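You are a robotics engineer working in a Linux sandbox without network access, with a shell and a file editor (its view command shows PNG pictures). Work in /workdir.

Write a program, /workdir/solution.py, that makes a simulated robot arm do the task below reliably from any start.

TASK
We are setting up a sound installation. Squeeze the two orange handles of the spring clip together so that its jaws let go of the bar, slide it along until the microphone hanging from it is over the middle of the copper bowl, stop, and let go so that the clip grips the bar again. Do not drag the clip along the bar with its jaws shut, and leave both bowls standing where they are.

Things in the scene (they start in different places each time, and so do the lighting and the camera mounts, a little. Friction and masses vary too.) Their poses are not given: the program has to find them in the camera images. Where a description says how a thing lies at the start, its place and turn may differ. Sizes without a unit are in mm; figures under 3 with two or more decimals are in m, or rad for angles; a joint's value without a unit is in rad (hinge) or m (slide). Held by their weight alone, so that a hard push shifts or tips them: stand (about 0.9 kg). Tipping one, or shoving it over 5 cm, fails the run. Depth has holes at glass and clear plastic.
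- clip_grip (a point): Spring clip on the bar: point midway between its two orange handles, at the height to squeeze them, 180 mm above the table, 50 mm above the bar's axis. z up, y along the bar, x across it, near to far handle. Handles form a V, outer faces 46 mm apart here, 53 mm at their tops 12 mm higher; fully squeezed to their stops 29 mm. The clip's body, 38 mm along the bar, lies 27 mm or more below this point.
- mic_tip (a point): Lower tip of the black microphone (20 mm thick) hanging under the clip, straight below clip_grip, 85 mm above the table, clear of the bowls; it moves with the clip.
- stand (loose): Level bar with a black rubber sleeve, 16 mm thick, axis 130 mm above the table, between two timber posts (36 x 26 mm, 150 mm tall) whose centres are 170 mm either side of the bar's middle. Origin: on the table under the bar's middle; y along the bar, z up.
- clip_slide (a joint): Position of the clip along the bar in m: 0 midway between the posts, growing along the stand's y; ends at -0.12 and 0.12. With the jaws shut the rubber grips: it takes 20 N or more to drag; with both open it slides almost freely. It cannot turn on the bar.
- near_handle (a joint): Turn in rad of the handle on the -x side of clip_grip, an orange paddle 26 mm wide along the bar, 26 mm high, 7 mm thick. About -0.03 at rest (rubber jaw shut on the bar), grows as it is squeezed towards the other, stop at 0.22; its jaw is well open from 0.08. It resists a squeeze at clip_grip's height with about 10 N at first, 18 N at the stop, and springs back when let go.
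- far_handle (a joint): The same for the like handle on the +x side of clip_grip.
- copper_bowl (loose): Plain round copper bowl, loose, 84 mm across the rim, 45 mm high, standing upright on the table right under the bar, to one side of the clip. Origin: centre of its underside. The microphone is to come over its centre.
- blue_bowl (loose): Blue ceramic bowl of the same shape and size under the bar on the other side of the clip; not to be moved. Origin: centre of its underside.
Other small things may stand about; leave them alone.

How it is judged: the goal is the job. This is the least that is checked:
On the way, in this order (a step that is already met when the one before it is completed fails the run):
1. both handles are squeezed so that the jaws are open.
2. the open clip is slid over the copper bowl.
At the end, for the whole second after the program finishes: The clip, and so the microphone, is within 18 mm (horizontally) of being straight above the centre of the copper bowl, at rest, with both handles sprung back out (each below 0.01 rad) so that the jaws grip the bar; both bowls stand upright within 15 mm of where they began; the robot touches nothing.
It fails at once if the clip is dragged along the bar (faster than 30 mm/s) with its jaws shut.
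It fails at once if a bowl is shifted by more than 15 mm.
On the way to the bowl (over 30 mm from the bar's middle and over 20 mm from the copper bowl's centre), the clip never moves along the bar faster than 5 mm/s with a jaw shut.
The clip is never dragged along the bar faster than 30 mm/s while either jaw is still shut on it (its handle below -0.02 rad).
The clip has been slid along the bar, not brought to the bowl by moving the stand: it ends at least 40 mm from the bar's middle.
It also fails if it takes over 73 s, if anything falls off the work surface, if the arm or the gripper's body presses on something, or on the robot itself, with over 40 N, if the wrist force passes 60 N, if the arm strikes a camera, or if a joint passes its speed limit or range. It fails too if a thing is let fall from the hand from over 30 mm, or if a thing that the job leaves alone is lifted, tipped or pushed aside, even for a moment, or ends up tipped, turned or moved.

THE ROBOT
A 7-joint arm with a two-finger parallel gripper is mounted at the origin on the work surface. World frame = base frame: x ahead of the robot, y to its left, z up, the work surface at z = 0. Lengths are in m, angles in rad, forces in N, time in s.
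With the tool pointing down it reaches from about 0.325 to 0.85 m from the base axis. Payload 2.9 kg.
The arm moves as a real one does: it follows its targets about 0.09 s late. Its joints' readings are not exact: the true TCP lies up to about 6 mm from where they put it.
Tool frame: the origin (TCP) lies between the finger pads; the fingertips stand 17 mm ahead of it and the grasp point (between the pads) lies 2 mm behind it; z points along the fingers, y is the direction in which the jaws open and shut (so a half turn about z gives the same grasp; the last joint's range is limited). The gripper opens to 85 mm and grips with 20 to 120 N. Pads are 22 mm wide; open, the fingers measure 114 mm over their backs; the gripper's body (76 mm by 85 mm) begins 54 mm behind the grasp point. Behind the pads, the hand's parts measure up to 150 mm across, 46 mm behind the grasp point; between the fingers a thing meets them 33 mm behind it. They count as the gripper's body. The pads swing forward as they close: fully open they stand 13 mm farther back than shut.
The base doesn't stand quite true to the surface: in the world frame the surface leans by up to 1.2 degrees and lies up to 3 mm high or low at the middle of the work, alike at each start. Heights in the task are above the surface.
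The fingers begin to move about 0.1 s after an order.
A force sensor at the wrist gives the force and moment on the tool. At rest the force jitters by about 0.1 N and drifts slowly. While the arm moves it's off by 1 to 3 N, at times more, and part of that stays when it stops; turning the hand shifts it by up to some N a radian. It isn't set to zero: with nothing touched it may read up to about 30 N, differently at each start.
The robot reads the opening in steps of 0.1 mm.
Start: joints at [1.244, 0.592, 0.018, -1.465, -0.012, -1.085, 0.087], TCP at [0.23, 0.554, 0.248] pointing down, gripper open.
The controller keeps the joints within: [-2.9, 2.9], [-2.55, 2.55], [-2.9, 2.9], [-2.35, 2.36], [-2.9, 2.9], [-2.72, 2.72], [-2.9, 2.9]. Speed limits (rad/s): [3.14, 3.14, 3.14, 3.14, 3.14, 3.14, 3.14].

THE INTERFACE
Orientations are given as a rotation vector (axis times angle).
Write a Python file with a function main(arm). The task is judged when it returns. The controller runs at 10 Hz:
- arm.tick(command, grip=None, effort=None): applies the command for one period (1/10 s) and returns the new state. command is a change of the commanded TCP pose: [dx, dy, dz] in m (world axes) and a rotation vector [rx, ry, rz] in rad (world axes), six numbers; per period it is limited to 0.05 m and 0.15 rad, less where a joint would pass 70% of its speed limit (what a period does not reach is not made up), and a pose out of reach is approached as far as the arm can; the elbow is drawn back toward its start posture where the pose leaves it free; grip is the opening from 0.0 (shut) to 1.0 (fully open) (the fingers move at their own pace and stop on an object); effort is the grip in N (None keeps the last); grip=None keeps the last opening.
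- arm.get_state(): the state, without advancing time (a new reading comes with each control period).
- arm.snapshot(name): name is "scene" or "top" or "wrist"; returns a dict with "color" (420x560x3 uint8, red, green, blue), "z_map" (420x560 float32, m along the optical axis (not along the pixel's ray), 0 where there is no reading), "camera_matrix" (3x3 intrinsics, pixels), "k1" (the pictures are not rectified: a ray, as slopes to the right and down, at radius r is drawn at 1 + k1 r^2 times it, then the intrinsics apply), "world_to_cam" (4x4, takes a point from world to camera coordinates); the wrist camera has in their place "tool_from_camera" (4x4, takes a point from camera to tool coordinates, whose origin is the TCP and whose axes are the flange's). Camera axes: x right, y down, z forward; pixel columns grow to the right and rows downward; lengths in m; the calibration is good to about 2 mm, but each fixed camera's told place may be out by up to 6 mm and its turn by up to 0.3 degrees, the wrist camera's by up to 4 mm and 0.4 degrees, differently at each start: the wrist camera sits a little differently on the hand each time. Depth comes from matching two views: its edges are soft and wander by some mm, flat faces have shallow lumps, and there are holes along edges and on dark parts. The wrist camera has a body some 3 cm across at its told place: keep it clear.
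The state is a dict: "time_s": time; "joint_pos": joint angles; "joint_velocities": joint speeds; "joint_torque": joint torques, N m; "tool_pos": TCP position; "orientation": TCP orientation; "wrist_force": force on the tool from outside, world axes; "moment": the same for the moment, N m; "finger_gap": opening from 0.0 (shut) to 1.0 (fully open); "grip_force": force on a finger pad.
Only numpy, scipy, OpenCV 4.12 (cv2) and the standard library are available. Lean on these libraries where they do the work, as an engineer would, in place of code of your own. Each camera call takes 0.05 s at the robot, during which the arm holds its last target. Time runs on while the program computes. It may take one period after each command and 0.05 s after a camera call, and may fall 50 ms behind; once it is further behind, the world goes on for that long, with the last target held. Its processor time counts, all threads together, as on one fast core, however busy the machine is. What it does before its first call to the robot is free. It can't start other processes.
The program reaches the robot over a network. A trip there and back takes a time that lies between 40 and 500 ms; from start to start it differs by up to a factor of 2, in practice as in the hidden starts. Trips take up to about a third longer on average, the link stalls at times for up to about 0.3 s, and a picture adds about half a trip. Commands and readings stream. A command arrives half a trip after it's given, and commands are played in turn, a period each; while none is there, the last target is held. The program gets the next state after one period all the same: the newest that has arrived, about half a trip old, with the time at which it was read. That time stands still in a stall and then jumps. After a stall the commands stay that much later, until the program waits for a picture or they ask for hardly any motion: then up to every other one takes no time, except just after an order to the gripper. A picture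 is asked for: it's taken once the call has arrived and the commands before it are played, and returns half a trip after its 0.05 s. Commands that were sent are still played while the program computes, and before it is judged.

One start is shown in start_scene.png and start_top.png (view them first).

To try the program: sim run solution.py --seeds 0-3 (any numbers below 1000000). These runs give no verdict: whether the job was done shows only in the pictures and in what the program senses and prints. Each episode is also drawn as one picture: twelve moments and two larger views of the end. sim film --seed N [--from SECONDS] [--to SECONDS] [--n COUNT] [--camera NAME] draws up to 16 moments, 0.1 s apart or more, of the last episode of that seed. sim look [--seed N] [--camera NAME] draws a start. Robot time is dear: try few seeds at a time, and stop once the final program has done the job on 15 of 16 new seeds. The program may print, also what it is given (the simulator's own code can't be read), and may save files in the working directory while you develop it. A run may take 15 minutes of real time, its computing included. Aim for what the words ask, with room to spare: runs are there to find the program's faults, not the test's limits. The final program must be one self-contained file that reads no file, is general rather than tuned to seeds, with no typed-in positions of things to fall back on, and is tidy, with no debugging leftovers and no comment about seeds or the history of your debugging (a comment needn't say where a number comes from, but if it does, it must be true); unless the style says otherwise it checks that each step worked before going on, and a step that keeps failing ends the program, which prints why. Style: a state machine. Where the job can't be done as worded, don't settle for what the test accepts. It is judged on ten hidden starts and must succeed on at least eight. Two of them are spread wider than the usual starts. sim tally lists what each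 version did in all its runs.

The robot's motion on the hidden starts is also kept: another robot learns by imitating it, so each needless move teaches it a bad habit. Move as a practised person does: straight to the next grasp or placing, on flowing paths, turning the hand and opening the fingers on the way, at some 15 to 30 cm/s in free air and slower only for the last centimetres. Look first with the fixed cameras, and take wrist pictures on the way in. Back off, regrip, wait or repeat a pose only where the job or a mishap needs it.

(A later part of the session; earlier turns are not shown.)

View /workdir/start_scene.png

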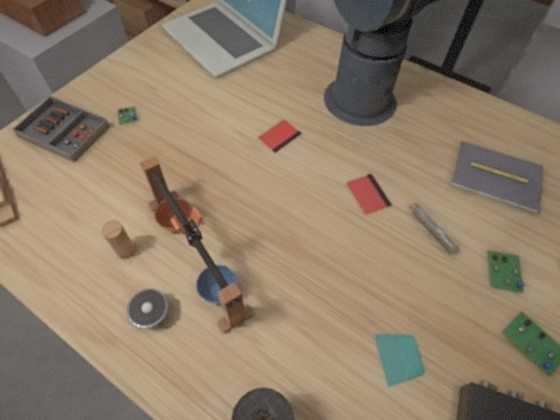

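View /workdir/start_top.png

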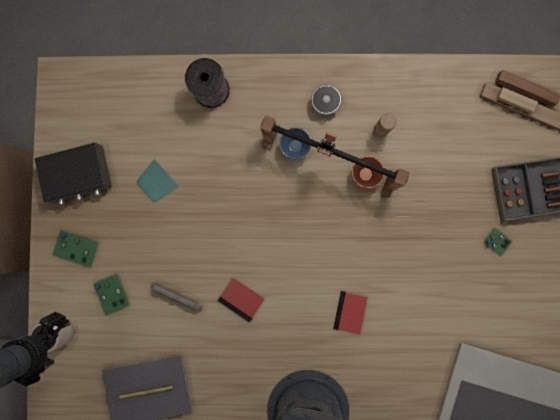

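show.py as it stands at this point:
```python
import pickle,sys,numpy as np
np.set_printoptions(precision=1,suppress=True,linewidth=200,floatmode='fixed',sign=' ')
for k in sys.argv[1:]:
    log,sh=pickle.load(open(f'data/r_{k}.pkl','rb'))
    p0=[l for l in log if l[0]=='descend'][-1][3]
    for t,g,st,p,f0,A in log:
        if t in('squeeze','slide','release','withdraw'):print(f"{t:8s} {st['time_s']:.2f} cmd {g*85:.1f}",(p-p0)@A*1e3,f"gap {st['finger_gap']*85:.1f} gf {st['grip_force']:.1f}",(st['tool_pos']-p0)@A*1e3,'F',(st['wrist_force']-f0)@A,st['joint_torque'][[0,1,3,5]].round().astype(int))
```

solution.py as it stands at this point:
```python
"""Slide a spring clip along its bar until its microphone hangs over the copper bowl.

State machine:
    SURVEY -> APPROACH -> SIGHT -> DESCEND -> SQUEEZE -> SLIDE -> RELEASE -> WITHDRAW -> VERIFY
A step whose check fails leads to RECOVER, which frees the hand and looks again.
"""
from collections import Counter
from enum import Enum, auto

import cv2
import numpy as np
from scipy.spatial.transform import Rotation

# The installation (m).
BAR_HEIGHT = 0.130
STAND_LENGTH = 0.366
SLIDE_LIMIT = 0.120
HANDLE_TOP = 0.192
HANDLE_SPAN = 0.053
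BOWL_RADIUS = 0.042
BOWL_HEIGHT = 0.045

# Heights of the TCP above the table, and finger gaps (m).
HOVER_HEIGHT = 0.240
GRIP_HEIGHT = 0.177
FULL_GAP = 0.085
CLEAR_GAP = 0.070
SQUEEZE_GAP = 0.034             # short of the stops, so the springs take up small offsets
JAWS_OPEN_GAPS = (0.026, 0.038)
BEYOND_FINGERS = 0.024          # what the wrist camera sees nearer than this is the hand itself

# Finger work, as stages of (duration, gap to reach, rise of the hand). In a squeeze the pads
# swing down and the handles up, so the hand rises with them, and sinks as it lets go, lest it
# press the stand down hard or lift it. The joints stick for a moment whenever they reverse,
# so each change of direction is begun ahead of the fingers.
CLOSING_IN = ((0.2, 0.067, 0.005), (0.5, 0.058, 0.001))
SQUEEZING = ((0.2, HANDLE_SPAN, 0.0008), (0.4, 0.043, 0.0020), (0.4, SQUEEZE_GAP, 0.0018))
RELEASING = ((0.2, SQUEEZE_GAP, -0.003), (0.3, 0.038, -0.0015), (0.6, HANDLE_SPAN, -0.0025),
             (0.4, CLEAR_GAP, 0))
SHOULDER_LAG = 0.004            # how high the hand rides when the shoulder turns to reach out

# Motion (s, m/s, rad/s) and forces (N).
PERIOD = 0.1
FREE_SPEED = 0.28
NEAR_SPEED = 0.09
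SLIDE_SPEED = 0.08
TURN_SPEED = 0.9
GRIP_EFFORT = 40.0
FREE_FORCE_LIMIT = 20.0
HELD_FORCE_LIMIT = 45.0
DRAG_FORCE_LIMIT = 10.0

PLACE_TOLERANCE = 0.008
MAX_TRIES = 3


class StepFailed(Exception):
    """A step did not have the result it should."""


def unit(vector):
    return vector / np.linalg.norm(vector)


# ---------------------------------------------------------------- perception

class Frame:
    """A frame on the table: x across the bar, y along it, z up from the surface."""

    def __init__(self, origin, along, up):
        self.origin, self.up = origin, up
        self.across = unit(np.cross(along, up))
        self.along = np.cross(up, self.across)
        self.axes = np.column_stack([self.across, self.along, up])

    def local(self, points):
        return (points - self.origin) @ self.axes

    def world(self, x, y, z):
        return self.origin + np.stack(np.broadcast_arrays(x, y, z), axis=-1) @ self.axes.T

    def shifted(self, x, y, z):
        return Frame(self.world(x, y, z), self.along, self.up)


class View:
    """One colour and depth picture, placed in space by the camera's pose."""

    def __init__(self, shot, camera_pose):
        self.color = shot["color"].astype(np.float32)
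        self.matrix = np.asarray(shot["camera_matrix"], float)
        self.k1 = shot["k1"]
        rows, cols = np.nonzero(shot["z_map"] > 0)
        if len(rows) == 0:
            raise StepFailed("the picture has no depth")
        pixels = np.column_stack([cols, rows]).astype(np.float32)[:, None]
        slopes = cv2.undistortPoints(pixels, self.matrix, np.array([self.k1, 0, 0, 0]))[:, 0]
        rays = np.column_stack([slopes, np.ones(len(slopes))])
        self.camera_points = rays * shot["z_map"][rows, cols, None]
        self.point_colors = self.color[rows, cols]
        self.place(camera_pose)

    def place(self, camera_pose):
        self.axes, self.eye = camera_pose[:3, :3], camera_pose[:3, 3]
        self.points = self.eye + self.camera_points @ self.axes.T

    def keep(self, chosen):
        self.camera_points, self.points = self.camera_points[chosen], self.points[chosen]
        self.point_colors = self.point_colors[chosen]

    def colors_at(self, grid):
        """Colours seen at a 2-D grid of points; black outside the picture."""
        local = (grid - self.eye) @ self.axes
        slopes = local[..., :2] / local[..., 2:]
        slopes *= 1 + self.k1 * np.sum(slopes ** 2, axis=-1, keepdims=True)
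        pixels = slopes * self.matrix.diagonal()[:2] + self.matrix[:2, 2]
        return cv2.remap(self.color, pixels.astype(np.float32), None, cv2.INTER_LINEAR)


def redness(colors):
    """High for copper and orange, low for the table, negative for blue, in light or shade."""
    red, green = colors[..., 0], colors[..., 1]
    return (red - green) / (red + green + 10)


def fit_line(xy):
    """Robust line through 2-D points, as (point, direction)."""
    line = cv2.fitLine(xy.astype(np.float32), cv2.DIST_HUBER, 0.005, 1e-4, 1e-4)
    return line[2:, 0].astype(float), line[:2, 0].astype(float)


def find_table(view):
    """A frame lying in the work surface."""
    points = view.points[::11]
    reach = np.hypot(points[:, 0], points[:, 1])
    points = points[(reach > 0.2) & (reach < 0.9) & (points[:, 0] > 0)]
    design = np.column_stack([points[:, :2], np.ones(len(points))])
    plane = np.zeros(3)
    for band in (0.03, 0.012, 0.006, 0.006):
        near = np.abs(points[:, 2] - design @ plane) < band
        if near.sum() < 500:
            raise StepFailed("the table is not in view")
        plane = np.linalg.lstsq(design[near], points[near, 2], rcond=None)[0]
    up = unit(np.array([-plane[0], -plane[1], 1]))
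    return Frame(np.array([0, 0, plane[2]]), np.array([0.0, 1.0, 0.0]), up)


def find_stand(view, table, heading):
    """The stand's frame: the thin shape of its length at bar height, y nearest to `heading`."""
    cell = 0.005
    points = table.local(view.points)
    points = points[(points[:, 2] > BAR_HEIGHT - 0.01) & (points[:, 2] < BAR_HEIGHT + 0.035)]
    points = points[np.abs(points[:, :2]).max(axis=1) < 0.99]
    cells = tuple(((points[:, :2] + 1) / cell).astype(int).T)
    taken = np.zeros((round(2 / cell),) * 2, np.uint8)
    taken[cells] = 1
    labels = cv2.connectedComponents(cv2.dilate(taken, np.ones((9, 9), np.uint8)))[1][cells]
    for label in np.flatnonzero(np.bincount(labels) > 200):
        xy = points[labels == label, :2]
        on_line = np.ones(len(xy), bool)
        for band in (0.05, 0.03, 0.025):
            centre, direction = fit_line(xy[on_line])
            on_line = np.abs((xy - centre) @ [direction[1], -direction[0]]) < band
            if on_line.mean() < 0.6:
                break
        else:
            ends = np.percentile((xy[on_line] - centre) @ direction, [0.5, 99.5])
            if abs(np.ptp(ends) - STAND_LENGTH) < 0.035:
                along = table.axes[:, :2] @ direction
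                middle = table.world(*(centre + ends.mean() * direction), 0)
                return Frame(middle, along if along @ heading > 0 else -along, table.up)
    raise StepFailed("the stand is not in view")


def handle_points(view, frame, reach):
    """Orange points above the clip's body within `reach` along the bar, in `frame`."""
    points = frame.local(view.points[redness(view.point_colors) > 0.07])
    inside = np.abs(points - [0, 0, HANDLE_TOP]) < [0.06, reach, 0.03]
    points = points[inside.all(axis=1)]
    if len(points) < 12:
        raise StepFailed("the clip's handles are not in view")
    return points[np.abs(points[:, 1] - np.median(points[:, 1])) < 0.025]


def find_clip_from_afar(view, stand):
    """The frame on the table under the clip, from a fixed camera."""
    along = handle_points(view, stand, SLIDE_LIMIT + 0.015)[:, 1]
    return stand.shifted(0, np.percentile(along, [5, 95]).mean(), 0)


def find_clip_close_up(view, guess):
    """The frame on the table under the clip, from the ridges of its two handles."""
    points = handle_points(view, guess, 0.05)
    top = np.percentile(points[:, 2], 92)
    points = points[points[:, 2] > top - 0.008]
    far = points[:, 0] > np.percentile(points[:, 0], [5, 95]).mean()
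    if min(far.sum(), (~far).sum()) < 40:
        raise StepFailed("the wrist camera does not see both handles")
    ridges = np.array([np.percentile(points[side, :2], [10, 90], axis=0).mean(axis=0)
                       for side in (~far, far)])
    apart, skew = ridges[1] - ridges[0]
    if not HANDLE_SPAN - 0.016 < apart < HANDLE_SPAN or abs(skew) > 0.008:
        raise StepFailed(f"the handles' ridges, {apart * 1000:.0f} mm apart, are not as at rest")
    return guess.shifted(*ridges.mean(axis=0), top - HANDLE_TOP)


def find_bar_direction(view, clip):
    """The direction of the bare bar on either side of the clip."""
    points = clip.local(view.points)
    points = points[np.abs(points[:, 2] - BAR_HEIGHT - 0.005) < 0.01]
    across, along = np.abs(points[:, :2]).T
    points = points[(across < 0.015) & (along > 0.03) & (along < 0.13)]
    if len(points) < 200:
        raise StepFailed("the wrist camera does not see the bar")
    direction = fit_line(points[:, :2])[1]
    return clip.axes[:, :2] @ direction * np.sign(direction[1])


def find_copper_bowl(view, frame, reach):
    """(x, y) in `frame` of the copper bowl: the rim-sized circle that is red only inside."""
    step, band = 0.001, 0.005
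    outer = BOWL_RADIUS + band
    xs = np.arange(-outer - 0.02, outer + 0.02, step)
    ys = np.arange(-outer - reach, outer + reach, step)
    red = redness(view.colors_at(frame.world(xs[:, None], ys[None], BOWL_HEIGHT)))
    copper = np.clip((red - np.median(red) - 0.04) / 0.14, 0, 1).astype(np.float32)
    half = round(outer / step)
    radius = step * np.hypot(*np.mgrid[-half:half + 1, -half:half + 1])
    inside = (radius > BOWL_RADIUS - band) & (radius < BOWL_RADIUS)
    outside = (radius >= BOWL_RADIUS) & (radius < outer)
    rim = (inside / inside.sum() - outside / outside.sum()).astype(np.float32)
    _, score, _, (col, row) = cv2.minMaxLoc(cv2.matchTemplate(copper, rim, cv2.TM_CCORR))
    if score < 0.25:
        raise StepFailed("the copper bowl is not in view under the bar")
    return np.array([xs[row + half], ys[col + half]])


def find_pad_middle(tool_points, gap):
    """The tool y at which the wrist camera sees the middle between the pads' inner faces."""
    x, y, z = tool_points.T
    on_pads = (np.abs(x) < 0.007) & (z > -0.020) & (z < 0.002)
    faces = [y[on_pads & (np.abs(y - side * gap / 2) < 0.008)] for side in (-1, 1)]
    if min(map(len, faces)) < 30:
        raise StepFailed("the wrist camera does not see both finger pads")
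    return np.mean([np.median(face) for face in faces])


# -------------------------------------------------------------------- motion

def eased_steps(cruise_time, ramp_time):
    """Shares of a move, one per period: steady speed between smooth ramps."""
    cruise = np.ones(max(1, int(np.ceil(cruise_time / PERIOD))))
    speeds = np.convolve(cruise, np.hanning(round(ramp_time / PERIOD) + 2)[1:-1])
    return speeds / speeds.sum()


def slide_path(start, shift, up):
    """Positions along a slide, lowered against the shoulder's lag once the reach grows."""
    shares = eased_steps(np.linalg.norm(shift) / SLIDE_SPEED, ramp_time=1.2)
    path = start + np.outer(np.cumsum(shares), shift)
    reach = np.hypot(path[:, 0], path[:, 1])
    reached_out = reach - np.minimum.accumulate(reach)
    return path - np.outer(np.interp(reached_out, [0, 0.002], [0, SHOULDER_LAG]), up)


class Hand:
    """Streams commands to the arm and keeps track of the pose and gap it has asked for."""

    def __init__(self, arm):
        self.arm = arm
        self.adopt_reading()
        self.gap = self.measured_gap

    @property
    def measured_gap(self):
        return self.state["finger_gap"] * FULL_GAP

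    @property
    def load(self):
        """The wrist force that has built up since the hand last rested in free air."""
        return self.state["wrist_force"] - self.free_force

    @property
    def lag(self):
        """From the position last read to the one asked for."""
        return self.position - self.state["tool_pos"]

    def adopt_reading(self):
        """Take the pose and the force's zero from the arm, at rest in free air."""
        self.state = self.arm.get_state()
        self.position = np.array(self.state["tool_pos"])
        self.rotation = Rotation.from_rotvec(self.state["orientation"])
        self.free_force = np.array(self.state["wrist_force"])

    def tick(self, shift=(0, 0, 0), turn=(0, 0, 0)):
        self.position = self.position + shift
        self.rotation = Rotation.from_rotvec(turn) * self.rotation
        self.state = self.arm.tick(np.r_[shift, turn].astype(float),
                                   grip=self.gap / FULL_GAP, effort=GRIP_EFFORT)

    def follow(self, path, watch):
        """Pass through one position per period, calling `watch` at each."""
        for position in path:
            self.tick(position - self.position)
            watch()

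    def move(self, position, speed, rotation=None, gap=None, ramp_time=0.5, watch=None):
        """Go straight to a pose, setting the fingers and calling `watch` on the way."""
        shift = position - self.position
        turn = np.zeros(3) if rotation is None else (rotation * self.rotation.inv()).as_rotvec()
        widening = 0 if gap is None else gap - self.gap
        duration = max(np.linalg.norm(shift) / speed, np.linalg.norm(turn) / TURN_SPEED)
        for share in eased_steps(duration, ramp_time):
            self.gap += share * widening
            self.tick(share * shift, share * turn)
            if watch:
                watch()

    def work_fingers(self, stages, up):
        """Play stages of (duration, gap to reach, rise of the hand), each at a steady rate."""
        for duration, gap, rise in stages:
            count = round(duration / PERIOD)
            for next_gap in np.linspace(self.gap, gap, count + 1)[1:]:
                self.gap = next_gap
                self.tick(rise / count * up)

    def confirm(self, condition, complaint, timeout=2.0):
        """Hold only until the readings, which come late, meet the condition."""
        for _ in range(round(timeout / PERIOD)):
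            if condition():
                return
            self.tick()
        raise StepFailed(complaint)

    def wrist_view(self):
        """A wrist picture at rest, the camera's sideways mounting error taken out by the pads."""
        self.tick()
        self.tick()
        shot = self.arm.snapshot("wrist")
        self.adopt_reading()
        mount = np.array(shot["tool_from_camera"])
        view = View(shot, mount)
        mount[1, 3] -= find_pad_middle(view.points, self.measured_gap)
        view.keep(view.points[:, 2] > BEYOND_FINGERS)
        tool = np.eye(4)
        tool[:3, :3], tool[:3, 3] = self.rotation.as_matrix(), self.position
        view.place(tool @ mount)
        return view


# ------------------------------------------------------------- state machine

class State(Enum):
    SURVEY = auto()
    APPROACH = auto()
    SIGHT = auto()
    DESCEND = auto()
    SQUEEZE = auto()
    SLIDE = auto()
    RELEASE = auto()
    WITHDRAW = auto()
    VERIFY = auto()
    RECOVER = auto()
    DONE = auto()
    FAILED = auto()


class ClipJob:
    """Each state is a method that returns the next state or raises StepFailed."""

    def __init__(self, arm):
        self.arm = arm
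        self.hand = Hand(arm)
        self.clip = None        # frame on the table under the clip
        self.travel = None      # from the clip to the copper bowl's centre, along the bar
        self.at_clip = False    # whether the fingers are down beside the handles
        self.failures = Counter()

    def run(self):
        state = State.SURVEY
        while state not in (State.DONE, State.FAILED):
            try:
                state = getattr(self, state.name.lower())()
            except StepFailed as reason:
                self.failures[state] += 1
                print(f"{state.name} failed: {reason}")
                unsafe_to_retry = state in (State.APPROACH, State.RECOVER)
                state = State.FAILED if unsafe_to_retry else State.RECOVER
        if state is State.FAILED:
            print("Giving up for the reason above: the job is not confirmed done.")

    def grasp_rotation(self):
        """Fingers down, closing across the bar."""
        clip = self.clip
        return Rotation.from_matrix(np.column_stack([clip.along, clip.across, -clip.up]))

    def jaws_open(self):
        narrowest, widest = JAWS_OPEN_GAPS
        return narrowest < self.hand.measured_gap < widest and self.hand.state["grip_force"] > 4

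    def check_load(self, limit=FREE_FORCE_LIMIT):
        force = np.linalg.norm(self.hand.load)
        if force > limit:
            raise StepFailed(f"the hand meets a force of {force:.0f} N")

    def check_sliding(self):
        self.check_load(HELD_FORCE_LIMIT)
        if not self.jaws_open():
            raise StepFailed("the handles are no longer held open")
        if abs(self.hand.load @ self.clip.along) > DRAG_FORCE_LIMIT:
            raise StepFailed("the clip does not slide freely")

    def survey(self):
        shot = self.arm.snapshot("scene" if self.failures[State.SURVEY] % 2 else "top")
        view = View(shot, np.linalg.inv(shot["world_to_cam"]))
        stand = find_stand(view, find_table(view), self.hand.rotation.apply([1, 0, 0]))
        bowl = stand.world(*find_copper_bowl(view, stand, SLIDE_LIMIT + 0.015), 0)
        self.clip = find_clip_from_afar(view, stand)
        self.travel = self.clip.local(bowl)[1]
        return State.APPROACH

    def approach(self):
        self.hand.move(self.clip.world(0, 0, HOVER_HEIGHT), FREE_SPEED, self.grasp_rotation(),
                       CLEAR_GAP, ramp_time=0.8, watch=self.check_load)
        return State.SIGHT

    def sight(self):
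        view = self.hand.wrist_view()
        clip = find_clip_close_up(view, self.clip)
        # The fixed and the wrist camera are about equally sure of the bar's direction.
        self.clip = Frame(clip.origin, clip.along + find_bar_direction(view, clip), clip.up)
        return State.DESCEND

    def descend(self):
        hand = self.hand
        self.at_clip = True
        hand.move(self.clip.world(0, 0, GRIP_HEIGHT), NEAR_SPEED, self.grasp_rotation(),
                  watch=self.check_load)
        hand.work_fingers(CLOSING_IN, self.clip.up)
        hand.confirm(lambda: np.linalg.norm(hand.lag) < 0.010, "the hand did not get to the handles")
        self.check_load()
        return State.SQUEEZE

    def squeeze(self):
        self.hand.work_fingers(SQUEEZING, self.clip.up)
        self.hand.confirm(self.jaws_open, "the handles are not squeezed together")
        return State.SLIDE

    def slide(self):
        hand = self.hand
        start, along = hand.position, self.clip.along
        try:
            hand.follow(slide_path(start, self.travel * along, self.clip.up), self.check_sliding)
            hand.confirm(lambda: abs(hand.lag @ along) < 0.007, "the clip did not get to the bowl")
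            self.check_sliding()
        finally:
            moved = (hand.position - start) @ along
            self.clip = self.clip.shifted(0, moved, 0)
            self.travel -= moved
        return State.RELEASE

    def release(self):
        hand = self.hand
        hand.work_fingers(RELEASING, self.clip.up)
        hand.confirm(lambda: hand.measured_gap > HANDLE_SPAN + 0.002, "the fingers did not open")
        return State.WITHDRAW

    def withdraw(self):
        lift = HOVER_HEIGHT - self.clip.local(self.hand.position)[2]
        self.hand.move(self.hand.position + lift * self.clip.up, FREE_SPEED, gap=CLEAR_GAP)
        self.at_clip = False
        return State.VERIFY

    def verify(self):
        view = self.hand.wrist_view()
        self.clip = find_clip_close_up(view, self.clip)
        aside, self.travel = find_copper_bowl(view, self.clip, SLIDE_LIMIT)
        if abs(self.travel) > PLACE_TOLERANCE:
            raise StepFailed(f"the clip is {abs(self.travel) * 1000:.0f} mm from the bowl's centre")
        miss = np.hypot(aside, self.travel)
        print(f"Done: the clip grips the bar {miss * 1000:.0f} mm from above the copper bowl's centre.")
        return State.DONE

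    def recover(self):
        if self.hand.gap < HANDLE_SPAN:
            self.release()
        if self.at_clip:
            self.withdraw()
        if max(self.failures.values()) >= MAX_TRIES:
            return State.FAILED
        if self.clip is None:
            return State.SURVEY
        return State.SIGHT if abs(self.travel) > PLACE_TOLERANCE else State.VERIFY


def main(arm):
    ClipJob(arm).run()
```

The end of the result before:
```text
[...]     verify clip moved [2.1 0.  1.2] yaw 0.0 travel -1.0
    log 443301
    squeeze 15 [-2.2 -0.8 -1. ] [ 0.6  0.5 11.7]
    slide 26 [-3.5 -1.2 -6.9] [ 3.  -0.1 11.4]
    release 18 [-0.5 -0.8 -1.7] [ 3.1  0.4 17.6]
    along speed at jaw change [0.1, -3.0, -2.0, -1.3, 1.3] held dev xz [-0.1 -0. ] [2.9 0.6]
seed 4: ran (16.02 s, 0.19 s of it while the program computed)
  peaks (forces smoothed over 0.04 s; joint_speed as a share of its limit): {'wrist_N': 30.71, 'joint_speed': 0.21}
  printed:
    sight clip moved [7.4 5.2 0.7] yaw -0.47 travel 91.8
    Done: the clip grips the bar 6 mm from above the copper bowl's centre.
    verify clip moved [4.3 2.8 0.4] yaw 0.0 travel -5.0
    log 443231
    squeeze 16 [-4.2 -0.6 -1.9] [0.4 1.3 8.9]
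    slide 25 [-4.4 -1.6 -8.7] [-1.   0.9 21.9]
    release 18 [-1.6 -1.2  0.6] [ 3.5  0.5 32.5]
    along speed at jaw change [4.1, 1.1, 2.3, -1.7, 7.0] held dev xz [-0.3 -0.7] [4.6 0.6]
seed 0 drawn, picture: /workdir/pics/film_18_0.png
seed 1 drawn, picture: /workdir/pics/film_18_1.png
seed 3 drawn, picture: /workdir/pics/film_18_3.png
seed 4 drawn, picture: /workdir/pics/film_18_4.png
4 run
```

```bash
cd /workdir; python3 show.py 443231 | cut -c1-130| tail -n +8 | head -56; echo; python3 show.py 547285 | tail -n +8 | head -46
```

View /workdir/pics/film_18_4.png

```text
squeeze  7.53 cmd 38.5 [ 0.0  0.0  3.7] gap 55.5 gf 0.0 [-1.4 -0.9 -1.1] F [-0.1 -0.1 -0.4] [ -24 -119   38   -7]
squeeze  7.59 cmd 36.2 [ 0.0  0.0  4.1] gap 53.2 gf 0.4 [-1.4 -0.9 -0.8] F [ 0.3 -0.4 -0.3] [ -24 -119   39   -7]
squeeze  7.65 cmd 34.0 [ 0.0  0.0  4.6] gap 52.9 gf 0.0 [-0.9 -0.7 -0.2] F [-0.1  0.1 -0.4] [ -23 -119   36   -7]
squeeze  7.83 cmd 34.0 [ 0.0  0.0  4.6] gap 48.2 gf 8.3 [-0.4 -0.5  1.4] F [-0.8 -0.5 -1.9] [ -24 -115   36   -6]
squeeze  7.94 cmd 34.0 [ 0.0  0.0  4.6] gap 45.7 gf 9.7 [-0.6 -0.2  2.1] F [-3.3 -0.0  2.4] [ -24 -113   36   -6]
squeeze  8.00 cmd 34.0 [ 0.0  0.0  4.6] gap 43.4 gf 10.8 [-0.0 -0.1  2.8] F [-3.1  1.3  7.6] [ -24 -114   35   -6]
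squeeze  8.14 cmd 34.0 [ 0.0  0.0  4.6] gap 41.0 gf 11.5 [-0.5 -0.4  3.4] F [-4.2 -0.6  8.9] [ -25 -111   36   -6]
squeeze  8.25 cmd 34.0 [ 0.0  0.0  4.6] gap 38.7 gf 11.8 [-0.2 -0.2  3.9] F [-2.9 -0.5  8.5] [ -25 -112   36   -6]
squeeze  8.32 cmd 34.0 [ 0.0  0.0  4.6] gap 36.5 gf 12.1 [-0.1 -0.1  4.4] F [-4.0  0.1  8.7] [ -24 -112   34   -6]
slide    8.40 cmd 34.0 [ 0.0  0.1  4.6] gap 34.4 gf 12.4 [ 0.3 -0.0  4.9] F [-3.1  0.9  8.8] [ -24 -112   35   -6]
slide    8.52 cmd 34.0 [ 0.0  0.4  4.4] gap 34.2 gf 12.7 [ 0.0 -0.2  4.9] F [-3.7 -0.1 10.0] [ -24 -112   34   -6]
slide    8.60 cmd 34.0 [ 0.0  1.2  3.8] gap 34.2 gf 12.7 [ 0.1 -0.2  4.9] F [-3.4 -0.4 10.1] [ -24 -113   34   -6]
slide    8.74 cmd 34.0 [ 0.0  2.9  2.6] gap 34.2 gf 12.6 [ 0.1 -0.2  4.9] F [-3.5 -0.5  9.3] [ -24 -113   33   -6]
slide    8.82 cmd 34.0 [ 0.0  5.5  0.7] gap 34.2 gf 12.6 [ 0.2 -0.2  4.9] F [-3.6 -0.6  9.3] [ -24 -113   33   -6]
slide    8.92 cmd 34.0 [ 0.0  9.4  0.6] gap 34.2 gf 12.5 [ 0.2 -0.1  4.9] F [-3.7 -0.4  9.0] [ -24 -113   32   -6]
slide    9.04 cmd 34.0 [  0.0  14.3   0.6] gap 34.2 gf 12.5 [ 0.2 -0.1  4.9] F [-3.9 -0.8  8.8] [ -24 -113   32   -5]
slide    9.14 cmd 34.0 [  0.0  20.4   0.6] gap 34.2 gf 12.5 [ 0.2  0.0  4.9] F [-3.5 -0.8  9.0] [ -24 -112   32   -5]
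slide    9.24 cmd 34.0 [  0.0  27.2   0.6] gap 34.2 gf 12.5 [ 0.2  0.3  4.9] F [-3.7 -0.5  9.7] [ -19 -105   32   -5]
slide    9.35 cmd 34.0 [  0.0  34.5   0.6] gap 34.2 gf 12.6 [ 0.2  0.6  4.9] F [-4.2 -0.8 10.6] [ -8 -89  33  -3]
slide    9.43 cmd 34.0 [  0.0  42.1   0.6] gap 34.2 gf 12.7 [ 0.3  0.9  4.9] F [-4.4 -0.5 11.2] [  7 -67  34  -1]
slide    9.53 cmd 34.0 [  0.0  49.7   0.6] gap 34.2 gf 12.8 [ 0.3  1.5  4.9] F [-4.1 -0.7 13.0] [ 27 -49  38   0]
slide    9.62 cmd 34.0 [  0.0  57.3   0.6] gap 34.2 gf 12.2 [ 0.7  3.9  5.1] F [-3.9 -1.2  6.3] [ 27 -36  38  -1]
slide    9.73 cmd 34.0 [  0.0  64.7   0.6] gap 34.2 gf 10.9 [ 1.5  9.9  5.5] F [-1.0 -1.6 -8.7] [ 28 -15  41  -2]
slide    9.85 cmd 34.0 [  0.0  71.5   0.6] gap 34.2 gf 12.7 [  3.0  19.0   5.0] F [-2.5 -1.6 10.0] [ 26 -25  36  -5]
slide    9.94 cmd 34.0 [  0.0  77.5   0.6] gap 34.2 gf 13.7 [  4.2  27.0   4.5] F [-2.4 -0.5 21.9] [ 23 -28  33  -7]
slide    10.04 cmd 34.0 [  0.0  82.5   0.6] gap 34.2 gf 13.6 [  4.1  34.5   4.5] F [-3.0 -1.2 19.5] [ 24 -23  33  -6]
slide    10.12 cmd 34.0 [  0.0  86.3   0.6] gap 34.2 gf 13.5 [  4.0  40.9   4.6] F [-2.2 -0.9 19.1] [ 24 -22  33  -6]
slide    10.23 cmd 34.0 [  0.0  89.0   0.6] gap 34.2 gf 13.5 [  4.1  49.3   4.6] F [-2.1 -0.2 18.7] [ 24 -23  33  -6]
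slide    10.32 cmd 34.0 [  0.0  90.6   0.6] gap 34.2 gf 13.5 [  4.1  55.7   4.6] F [-1.7 -0.9 18.2] [ 24 -24  33  -6]
slide    10.45 cmd 34.0 [  0.0  91.4   0.6] gap 34.2 gf 13.5 [  4.1  65.5   4.6] F [-1.9 -0.5 19.0] [ 23 -25  33  -6]
slide    10.53 cmd 34.0 [  0.0  91.8   0.6] gap 34.2 gf 13.6 [  4.2  71.2   4.6] F [-1.9 -0.9 18.9] [ 22 -26  32  -6]
slide    10.63 cmd 34.0 [  0.0  91.8   0.6] gap 34.2 gf 13.6 [  4.2  77.3   4.6] F [-1.7 -1.2 18.9] [ 22 -27  32  -6]
slide    10.73 cmd 34.0 [  0.0  91.8   0.6] gap 34.2 gf 13.6 [  4.2  82.4   4.6] F [-1.4 -1.1 19.3] [ 22 -27  32  -6]
slide    10.85 cmd 34.0 [  0.0  91.8   0.6] gap 34.2 gf 13.6 [  4.2  86.9   4.6] F [-1.6 -0.3 19.6] [ 21 -28  31  -6]
release  10.95 cmd 34.0 [ 0.0 91.8 -0.9] gap 34.2 gf 13.6 [  4.2  89.4   4.6] F [-1.3 -0.2 19.7] [ 21 -28  31  -6]
release  11.05 cmd 34.0 [ 0.0 91.8 -2.4] gap 34.2 gf 13.6 [  4.3  90.9   4.6] F [-1.5 -0.4 19.7] [ 21 -28  31  -6]
release  11.14 cmd 35.3 [ 0.0 91.8 -2.9] gap 34.2 gf 13.6 [  4.3  91.6   4.6] F [-1.3 -0.6 19.4] [ 22 -28  31  -6]
release  11.22 cmd 36.7 [ 0.0 91.8 -3.4] gap 34.2 gf 13.6 [  4.2  91.9   4.6] F [-1.4 -0.7 19.4] [ 21 -28  32  -6]
release  11.27 cmd 38.0 [ 0.0 91.8 -3.9] gap 34.2 gf 13.6 [  4.2  91.9   4.6] F [-1.4 -0.5 19.5] [ 21 -28  32  -6]
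release  11.35 cmd 40.5 [ 0.0 91.8 -4.3] gap 34.2 gf 13.6 [  4.2  92.1   4.6] F [-1.6 -0.7 19.5] [ 19 -29  31  -6]
release  11.48 cmd 43.0 [ 0.0 91.8 -4.7] gap 34.2 gf 13.7 [  4.2  92.5   4.6] F [-1.4 -0.2 20.2] [ 16 -16  26  -4]
release  11.63 cmd 45.5 [ 0.0 91.8 -5.2] gap 34.2 gf 14.9 [  4.8  92.6   4.2] F [-0.4 -0.0 31.7] [ 14 -24  21   0]
release  11.73 cmd 48.0 [ 0.0 91.8 -5.6] gap 35.3 gf 14.9 [  4.6  92.5   3.5] F [-0.2 -0.6 32.5] [ 13 -23  19   2]
release  11.80 cmd 50.5 [ 0.0 91.8 -6.0] gap 36.5 gf 14.6 [  4.4  92.5   3.3] F [-0.0 -0.2 30.2] [ 12 -21  18   2]
release  11.94 cmd 53.0 [ 0.0 91.8 -6.4] gap 38.0 gf 14.4 [  4.3  92.9   2.9] F [-0.1  0.1 29.7] [ 11 -23  16   4]
release  12.02 cmd 57.2 [ 0.0 91.8 -6.4] gap 39.9 gf 12.8 [  4.0  93.0   2.6] F [  1.1   0.5  19.3] [ 10 -21  15   4]
release  12.12 cmd 61.5 [ 0.0 91.8 -6.4] gap 42.5 gf 11.7 [  3.6  93.0   1.9] F [  1.7   0.4  13.1] [  9 -24  14   5]
release  12.23 cmd 65.8 [ 0.0 91.8 -6.4] gap 45.4 gf 12.1 [  3.3  93.1   0.9] F [ 2.4 -0.5 16.3] [  8 -27  12   6]
release  12.32 cmd 70.0 [ 0.0 91.8 -6.4] gap 47.5 gf 9.4 [  3.2  93.2   0.5] F [ 3.5  0.5  4.9] [  7 -29  11   7]
release  12.44 cmd 70.0 [ 0.0 91.8 -6.4] gap 50.4 gf 5.8 [ 3.1 93.5 -0.7] F [ 1.5 -0.8  7.0] [  6 -32   9   6]
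release  12.54 cmd 70.0 [ 0.0 91.8 -6.4] gap 52.9 gf 0.9 [ 2.7 93.3 -1.4] F [ 1.9 -1.2  1.3] [  5 -33   5   8]
release  12.65 cmd 70.0 [ 0.0 91.8 -6.4] gap 57.1 gf 0.0 [ 2.6 94.1 -2.8] F [ 0.5  0.1  0.6] [  3 -36   3   6]
withdraw 12.73 cmd 70.0 [ 0.0 91.8 -4.6] gap 61.0 gf 0.0 [ 1.0 93.3 -4.7] F [-0.2 -0.2 -0.3] [  0 -39   5   7]
withdraw 12.82 cmd 70.0 [  0.0  91.8   2.4] gap 63.9 gf 0.0 [ 0.3 92.7 -5.7] F [ 0.1 -0.2  0.1] [ -2 -39   5   7]
withdraw 12.93 cmd 70.0 [  0.0  91.8  16.5] gap 69.0 gf 0.0 [ 0.0 92.5 -6.3] F [-0.3 -0.3  0.2] [ -6 -38   4   7]
withdraw 13.00 cmd 70.0 [  0.0  91.8  34.1] gap 69.9 gf 0.0 [-0.1 92.4 -6.4] F [-0.1 -0.3  0.3] [ -8 -37   4   7]

squeeze  6.99 cmd 38.5 [-0.0 -0.0  3.7] gap 50.9 gf 5.3 [-0.2 -0.5  0.7] F [-1.5  0.6  7.1] [ -26 -127   37   -7]
squeeze  7.11 cmd 36.2 [-0.0 -0.0  4.2] gap 48.3 gf 9.0 [ 0.1 -0.5  1.8] F [-1.4  0.9  2.7] [ -27 -125   36   -6]
squeeze  7.19 cmd 34.0 [-0.0 -0.0  4.6] gap 46.1 gf 11.3 [ 0.2 -0.5  2.3] F [-3.3  0.3 12.7] [ -27 -124   38   -6]
squeeze  7.32 cmd 34.0 [-0.0 -0.0  4.6] gap 43.5 gf 10.9 [ 0.2 -0.6  3.3] F [-2.7 -0.2  9.3] [ -28 -123   38   -6]
squeeze  7.40 cmd 34.0 [-0.0 -0.0  4.6] gap 42.0 gf 13.6 [ 0.0 -0.5  3.4] F [-3.3  0.6 22.4] [ -28 -121   38   -6]
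squeeze  7.51 cmd 34.0 [-0.0 -0.0  4.6] gap 39.3 gf 12.9 [ 0.3 -0.5  4.1] F [-3.0 -0.2 17.4] [ -28 -122   36   -6]
squeeze  7.60 cmd 34.0 [-0.0 -0.0  4.6] gap 37.5 gf 13.6 [ 0.3 -0.5  4.5] F [-3.3  0.6 19.9] [ -28 -121   37   -6]
slide    7.69 cmd 34.0 [-0.0 -0.1  4.6] gap 35.9 gf 13.1 [ 0.3 -0.5  5.0] F [-2.1  0.1 14.8] [ -29 -119   38   -6]
slide    7.78 cmd 34.0 [-0.0 -0.4  4.6] gap 34.2 gf 12.7 [ 0.3 -0.5  5.5] F [-2.2 -0.8 10.6] [ -29 -118   36   -6]
slide    7.87 cmd 34.0 [-0.0 -1.3  4.6] gap 34.2 gf 12.5 [ 0.3 -0.4  5.5] F [-2.2  0.2  8.3] [ -29 -119   36   -6]
slide    8.02 cmd 34.0 [-0.0 -2.9  4.6] gap 34.2 gf 12.6 [ 0.3 -0.4  5.5] F [-2.1 -0.2 10.3] [ -29 -119   36   -6]
slide    8.12 cmd 34.0 [-0.0 -5.7  4.6] gap 34.2 gf 12.6 [ 0.3 -0.4  5.5] F [-2.3 -0.1 10.1] [ -29 -119   36   -6]
slide    8.21 cmd 34.0 [-0.0 -9.6  4.6] gap 34.2 gf 12.6 [ 0.3 -0.4  5.5] F [-2.3  0.1  9.7] [ -30 -120   36   -6]
slide    8.24 cmd 34.0 [ -0.0 -14.7   4.6] gap 34.2 gf 12.6 [ 0.3 -0.4  5.5] F [-2.3  0.0 10.0] [ -26 -120   35   -6]
slide    8.40 cmd 34.0 [ -0.0 -20.9   4.6] gap 34.2 gf 12.6 [ 0.4 -1.6  5.5] F [-2.5  0.4 10.1] [ -24 -121   35   -6]
slide    8.48 cmd 34.0 [ -0.0 -27.9   4.6] gap 34.2 gf 12.6 [ 0.5 -2.3  5.5] F [-2.7  0.7  9.9] [ -26 -122   33   -6]
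slide    8.60 cmd 34.0 [ -0.0 -35.3   4.6] gap 34.2 gf 12.6 [ 0.6 -4.4  5.5] F [-3.5  1.2 10.1] [ -27 -125   31   -5]
slide    8.69 cmd 34.0 [ -0.0 -42.8   4.6] gap 34.2 gf 12.6 [ 0.8 -7.0  5.5] F [-4.0  0.7 10.4] [ -27 -128   29   -5]
slide    8.79 cmd 34.0 [ -0.0 -49.7   4.6] gap 34.2 gf 12.6 [  1.0 -11.0   5.5] F [-4.3  1.1 11.2] [ -28 -131   25   -4]
slide    8.89 cmd 34.0 [ -0.0 -55.9   4.6] gap 34.2 gf 12.1 [  1.4 -15.9   5.8] F [-4.2  0.5  5.5] [ -28 -122   21   -4]
slide    8.97 cmd 34.0 [ -0.0 -61.0   4.6] gap 34.2 gf 11.9 [  1.9 -20.8   6.0] F [-3.6  0.9  2.6] [ -28 -124   17   -3]
slide    9.09 cmd 34.0 [ -0.0 -64.9   4.6] gap 34.2 gf 11.9 [  2.4 -28.8   6.2] F [-3.3  0.6  1.9] [ -27 -126    5    0]
slide    9.19 cmd 34.0 [ -0.0 -67.7   4.5] gap 34.2 gf 12.0 [  1.8 -36.7   6.0] F [-2.8  1.0  4.3] [ -27 -125    5    3]
slide    9.30 cmd 34.0 [ -0.0 -69.4   4.5] gap 34.2 gf 12.2 [  0.5 -46.2   5.8] F [-1.5  1.0  5.4] [ -24 -123    6    5]
slide    9.40 cmd 34.0 [ -0.0 -70.2   4.5] gap 34.2 gf 12.2 [  0.5 -53.0   5.8] F [-1.8  0.8  4.7] [ -24 -123    5    5]
slide    9.51 cmd 34.0 [ -0.0 -70.5   4.5] gap 34.2 gf 12.2 [  0.5 -59.3   5.8] F [-1.6  0.6  5.0] [ -23 -122    5    5]
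slide    9.60 cmd 34.0 [ -0.0 -70.6   4.5] gap 34.2 gf 12.3 [  0.4 -63.7   5.9] F [-1.0  0.8  6.2] [ -23 -120    5    6]
release  9.70 cmd 34.0 [ -0.0 -70.6   3.0] gap 34.2 gf 12.3 [  0.3 -67.2   5.9] F [-0.5  0.6  6.4] [ -23 -119    4    6]
release  9.81 cmd 34.0 [ -0.0 -70.6   1.5] gap 34.2 gf 12.3 [  0.3 -69.7   5.9] F [-0.8  0.2  6.3] [ -22 -118    5    6]
release  9.91 cmd 35.3 [  0.0 -70.6   1.0] gap 34.2 gf 12.3 [  0.3 -71.0   5.9] F [-1.0  0.4  5.7] [ -23 -118    5    6]
release  9.98 cmd 36.7 [  0.0 -70.6   0.5] gap 34.2 gf 12.3 [  0.3 -71.5   5.9] F [-0.8  0.5  5.4] [ -23 -118    5    6]
release  10.09 cmd 38.0 [  0.0 -70.6  -0.0] gap 34.2 gf 12.3 [  0.3 -71.8   5.9] F [-0.5  0.4  5.6] [ -23 -118    5    6]
release  10.21 cmd 40.5 [  0.0 -70.6  -0.4] gap 34.2 gf 12.3 [  0.3 -71.8   5.9] F [-0.7  0.4  5.7] [ -23 -103    1    9]
release  10.31 cmd 43.0 [  0.0 -70.6  -0.9] gap 34.2 gf 12.8 [  0.6 -72.0   5.8] F [-2.2  0.4 11.6] [-23 -89   4   8]
release  10.41 cmd 45.5 [  0.0 -70.6  -1.3] gap 35.2 gf 12.7 [  0.6 -72.1   5.6] F [-2.4  0.1 12.5] [-23 -85   3   8]
release  10.51 cmd 48.0 [  0.0 -70.6  -1.7] gap 36.4 gf 12.2 [  0.6 -72.0   5.3] F [-2.1  0.1 10.4] [-23 -81   3   8]
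release  10.61 cmd 50.5 [  0.0 -70.6  -2.1] gap 37.8 gf 11.8 [  0.5 -72.0   5.1] F [-2.0 -0.0  7.7] [-23 -77   4   8]
release  10.70 cmd 53.0 [ -0.0 -70.6  -2.5] gap 39.5 gf 10.2 [  0.5 -72.0   4.9] F [-2.0 -0.4  0.0] [-23 -74   4   8]
release  10.79 cmd 57.2 [ -0.0 -70.6  -2.5] gap 41.0 gf 9.8 [  0.4 -72.0   4.4] F [-1.9 -0.1 -0.8] [-23 -70   5   8]
release  10.92 cmd 61.5 [ -0.0 -70.6  -2.5] gap 45.2 gf 8.3 [  0.7 -71.8   3.6] F [-0.5 -0.1 -5.7] [-21 -42   7   7]
release  11.01 cmd 65.8 [ -0.0 -70.6  -2.5] gap 47.5 gf 8.0 [  1.2 -71.7   3.0] F [ 0.4  1.0 -4.5] [-19 -32   6   7]
release  11.11 cmd 70.0 [ -0.0 -70.6  -2.5] gap 49.9 gf 4.8 [  1.4 -71.9   1.8] F [ 1.2  0.5 -2.9] [-18 -35   4   7]
release  11.18 cmd 70.0 [ -0.0 -70.6  -2.5] gap 50.5 gf 6.4 [  1.7 -72.0   1.0] F [-1.6  0.8 13.7] [-17 -38   3   8]
release  11.24 cmd 70.0 [ -0.0 -70.6  -2.5] gap 52.9 gf 0.0 [  1.0 -71.9  -0.5] F [-0.4  0.0 -0.3] [-17 -38   2   7]
release  11.40 cmd 70.0 [ -0.0 -70.6  -2.5] gap 58.6 gf 0.0 [  0.5 -71.9  -1.8] F [ 0.3 -0.1  0.1] [-14 -38   5   7]
withdraw 11.51 cmd 70.0 [ -0.0 -70.6  -0.9] gap 63.9 gf 0.0 [  0.1 -72.0  -2.3] F [ 0.4 -0.3  0.4] [-12 -39   5   7]
```

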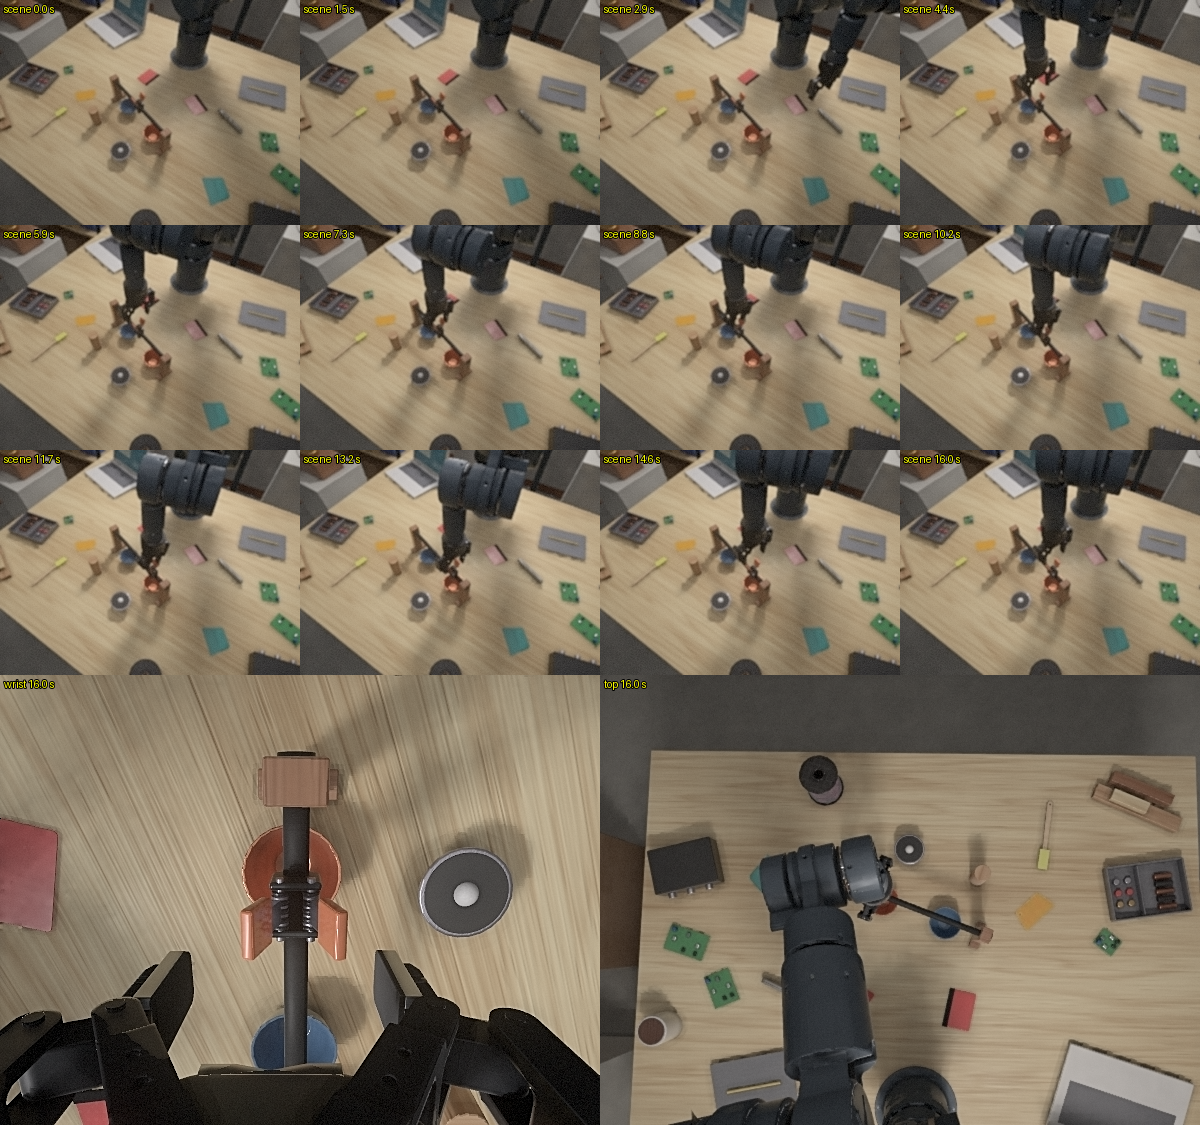

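```bash
cd /workdir; python3 - <<'E'
s=open('solution.py').read()
a=s.index('SHOULDER_LAG = ');b=s.index('# Motion (s')
s=s[:a]+'''
# How far those sticking joints leave the hand (outward, upward) of its target in a slide.
LAG_REACHING_OUT = (0.0035, 0.004)
LAG_DRAWING_IN = (0.0017, 0.0007)

'''+s[b:]
a=s.index('def slide_path');b=s.index('class Hand')
s=s[:a]+'''def slide_path(start, shift, up):
    """Targets along a slide, offset against the joints' lag so that the hand keeps to the bar."""
    shares = eased_steps(np.linalg.norm(shift) / SLIDE_SPEED, ramp_time=1.2)
    path = start + np.outer(np.cumsum(shares), shift)
    reach = np.hypot(path[:, 0], path[:, 1])
    reaching_out = np.interp(reach - np.minimum.accumulate(reach), [0, 0.002], [0, 1])
    drawing_in = np.interp(reach[0] - reach, [0, 0.002], [0, 1]) * (1 - reaching_out)
    lag = np.outer(reaching_out, LAG_REACHING_OUT) + np.outer(drawing_in, LAG_DRAWING_IN)
    return path - lag @ np.array([unit(start * [1, 1, 0]), up])


'''+s[b:]
open('solution.py','w').write(s)
E
cat solution.py devtail.py > dev.py; sim run dev.py --seeds 2-5
```

```text
seed 2: ran (16.29 s, 0.18 s of it while the program computed)
  peaks (forces smoothed over 0.04 s; joint_speed as a share of its limit): {'wrist_N': 30.99, 'joint_speed': 0.23}
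  printed:
    sight clip moved [-0.4 -1.9 -2.9] yaw -0.26 travel -94.6
    Done: the clip grips the bar 1 mm from above the copper bowl's centre.
    verify clip moved [ 0.5 -0.2  0.6] yaw -0.0 travel -1.0
    log 201207
    squeeze 15 [-2.9 -2.2 -1.9] [ 0.6  0.4 13.8]
    slide 24 [-3.4 -0.9 -3.9] [ 3.9  0.8 19.3]
    release 19 [-1.7 -1.6  0.2] [ 2.8  0.5 32.1]
    along speed at jaw change [4.9, 4.4, 0.7, 4.8] held dev xz [-2.7 -0.5] [0.2 0.8]
seed 3: ran (15.79 s, 0.19 s of it while the program computed)
  peaks (forces smoothed over 0.04 s; joint_speed as a share of its limit): {'wrist_N': 21.85, 'joint_speed': 0.3}
  printed:
    sight clip moved [ 5.9  6.6 -1.1] yaw -0.09 travel 110.7
    Done: the clip grips the bar 2 mm from above the copper bowl's centre.
    verify clip moved [ 2.2 -0.4  1.2] yaw 0.0 travel -1.0
    log 443301
    squeeze 15 [-2.2 -0.8 -1. ] [ 0.6  0.5 11.7]
    slide 26 [-2.4 -1.3 -0.3] [ 4.6  0.1 11.4]
    release 18 [ 0.4 -0.9  0.6] [ 4.5  0.6 16.2]
    along speed at jaw change [0.1, -3.0, -3.3, 1.3, 2.3] held dev xz [-0.1 -0. ] [0.9 0.5]
seed 4: ran (16.12 s, 0.17 s of it while the program computed)
  peaks (forces smoothed over 0.04 s; joint_speed as a share of its limit): {'wrist_N': 31.66, 'joint_speed': 0.21}
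  printed:
    sight clip moved [7.4 5.2 0.7] yaw -0.47 travel 91.8
    Done: the clip grips the bar 3 mm from above the copper bowl's centre.
    verify clip moved [-0.5  2.4  0.4] yaw 0.0 travel -3.0
    log 443231
    squeeze 16 [-3.1 -0.9 -1.6] [ 0.7  0.7 10.4]
    slide 25 [-4.1 -1.6 -4.2] [ 1.2  0.4 19.5]
    release 19 [-3.1 -1.8 -0.5] [ 1.4  1.3 32.5]
    along speed at jaw change [6.1, 1.0, 1.2, 1.0, 5.3, 1.3] held dev xz [-1.6 -1. ] [0.8 0.3]
seed 5: ran (16.12 s, 0.19 s of it while the program computed)
  peaks (forces smoothed over 0.04 s; joint_speed as a share of its limit): {'wrist_N': 20.3, 'joint_speed': 0.29}
  printed:
    sight clip moved [ 5.4  6.3 -6.5] yaw -0.25 travel 108.2
    Done: the clip grips the bar 2 mm from above the copper bowl's centre.
    verify clip moved [-0.1 -0.2  0.7] yaw -0.0 travel 2.0
    log 394710
    squeeze 15 [-3.2 -0.5 -1. ] [ 0.6  1.5 18.5]
    slide 27 [-3.3 -1.1  2.2] [ 3.2  0.1 16.4]
    release 19 [-1.2 -0.8 -0.3] [ 4.7  0.5 22.3]
    along speed at jaw change [-0.8, 0.1, -0.1, 3.1, -6.6] held dev xz [-2.6 -0.2] [0.8 0.3]
seed 2 drawn, picture: /workdir/pics/film_22_2.png
seed 3 drawn, picture: /workdir/pics/film_22_3.png
seed 4 drawn, picture: /workdir/pics/film_22_4.png
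seed 5 drawn, picture: /workdir/pics/film_22_5.png
4 run
```

```bash
cd /workdir; python3 - <<'E'
s=open('solution.py').read()
def rep(a,b):
    global s
    assert s.count(a)==1,a
    s=s.replace(a,b)
rep('(0.2, 0.067, 0.005)','(0.2, 0.067, 0.006)')
rep('timeout=2.0','timeout=2.5')
rep('PLACE_TOLERANCE = 0.008\n','''# How far the clip may end from the bowl's centre, along and across the bar (m).
PLACE_TOLERANCE = 0.008
ASIDE_TOLERANCE = 0.013

''')
rep('''        bowl = stand.world(*find_copper_bowl(view, stand, SLIDE_LIMIT + 0.015), 0)
''','''        bowl_along = find_copper_bowl(view, stand, SLIDE_LIMIT + 0.015)[1]
        goal = stand.world(0, np.clip(bowl_along, 0.003 - SLIDE_LIMIT, SLIDE_LIMIT - 0.003), 0)
''')
rep('self.clip.local(bowl)[1]','self.clip.local(goal)[1]')
rep('''        miss = np.hypot''','''        if abs(aside) > ASIDE_TOLERANCE:
            raise StepFailed(f"the bowl stands {abs(aside) * 1000:.0f} mm to the side of the bar")
        miss = np.hypot''')
rep('''f"Done: the clip grips the bar {miss * 1000:.0f} mm from above the copper bowl's centre."''','''f"Done: handles sprung out, clip {miss * 1000:.0f} mm from the copper bowl's centre."''')
rep('"the hand did not get to the handles"','"the hand did not reach the clip"')
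open('solution.py','w').write(s)
t=s.replace("    if score < 0.25:","    print('score',round(score,2),end=' ')\n    if score < 0.25:").replace("    if not HANDLE_SPAN - 0.016","    print('ridge',round(apart,4),round(skew,4),far.sum(),end=' ')\n    if not HANDLE_SPAN - 0.016").replace("    if len(points) < 12","    print('n',len(points),end=' ')\n    if len(points) < 12").replace("            if abs(np.ptp","            print('len',round(np.ptp(ends),3),end=' ')\n            if abs(np.ptp")
open('probe.py','w').write(t+'''
import pickle,glob
for f in glob.glob('data/r_*'):
    log,sh=pickle.load(open(f,'rb'))
    class A:
        i=0
        def get_state(s):return sh[max(s.i-1,0)][2]
        def snapshot(s,n):s.i+=1;return sh[s.i-1][1]
        def tick(s,*a,**k):return s.get_state()
    j=ClipJob(A());j.survey();print('|',end=' ');j.sight();print('|',end=' ');j.clip=j.clip.shifted(0,j.travel,0);j.verify()
''')
open('fault.py','w').write(s.replace('self.clip.local(goal)[1]','self.clip.local(goal)[1]*0.75')+open('devtail.py').read())
E
python3 probe.py; sim run fault.py --seeds 6; awk 'length>100' solution.py
```

```text
len 0.129 len 0.365 score 0.42 n 81 | n 2568 ridge 0.0413 0.0007 702 | n 2771 ridge 0.0413 0.0003 766 score 0.38 Done: handles sprung out, clip 3 mm from the copper bowl's centre.
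len 0.126 len 0.369 score 0.45 n 60 | n 2412 ridge 0.0415 0.0006 665 | n 2763 ridge 0.0415 0.0001 738 score 0.46 Done: handles sprung out, clip 1 mm from the copper bowl's centre.
len 0.129 len 0.366 score 0.4 n 61 | n 2571 ridge 0.0412 -0.0 716 | n 2779 ridge 0.0415 -0.0002 778 score 0.44 Done: handles sprung out, clip 2 mm from the copper bowl's centre.
len 0.121 len 0.366 score 0.42 n 93 | n 2714 ridge 0.0417 0.0003 727 | n 2717 ridge 0.0415 -0.0001 741 score 0.44 Done: handles sprung out, clip 5 mm from the copper bowl's centre.
len 0.131 len 0.368 score 0.4 n 77 | n 2252 ridge 0.0413 0.0007 671 | n 2780 ridge 0.0416 0.0003 737 score 0.44 Done: handles sprung out, clip 2 mm from the copper bowl's centre.
len 0.122 len 0.366 score 0.52 n 61 | n 2708 ridge 0.0415 0.0007 725 | n 2785 ridge 0.0416 0.0007 713 score 0.42 Done: handles sprung out, clip 2 mm from the copper bowl's centre.
seed 6: ran (24.38 s, 0.28 s of it while the program computed)
  peaks (forces smoothed over 0.04 s; joint_speed as a share of its limit): {'wrist_N': 27.53, 'joint_speed': 0.24}
  printed:
    sight clip moved [ 6.8  5.  -2.5] yaw -0.09 travel -100.3
    VERIFY failed: the clip is 35 mm from the bowl's centre
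    sight clip moved [ 0.1 -0.  -0.1] yaw 0.02 travel -35.0
    Done: handles sprung out, clip 4 mm from the copper bowl's centre.
    verify clip moved [-2.8 -1.4  0.1] yaw -0.0 travel 1.0
    log 197846
    squeeze 30 [-2.9 -0.5 -0.6] [ 0.5  1.8 20.1]
    slide 41 [-2.8 -0.3  3.6] [ 4.8  1.5 12.6]
    release 34 [-2.9 -0.9 -2. ] [ 4.4  1.3 28.7]
    along speed at jaw change [-6.2, -2.4, -1.3, 0.8, -2.6, -0.8, -0.5, 1.9] held dev xz [-4.7 -0.5] [0.4 0.2]
seed 6 drawn, picture: /workdir/pics/film_23_6.png
1 run
```

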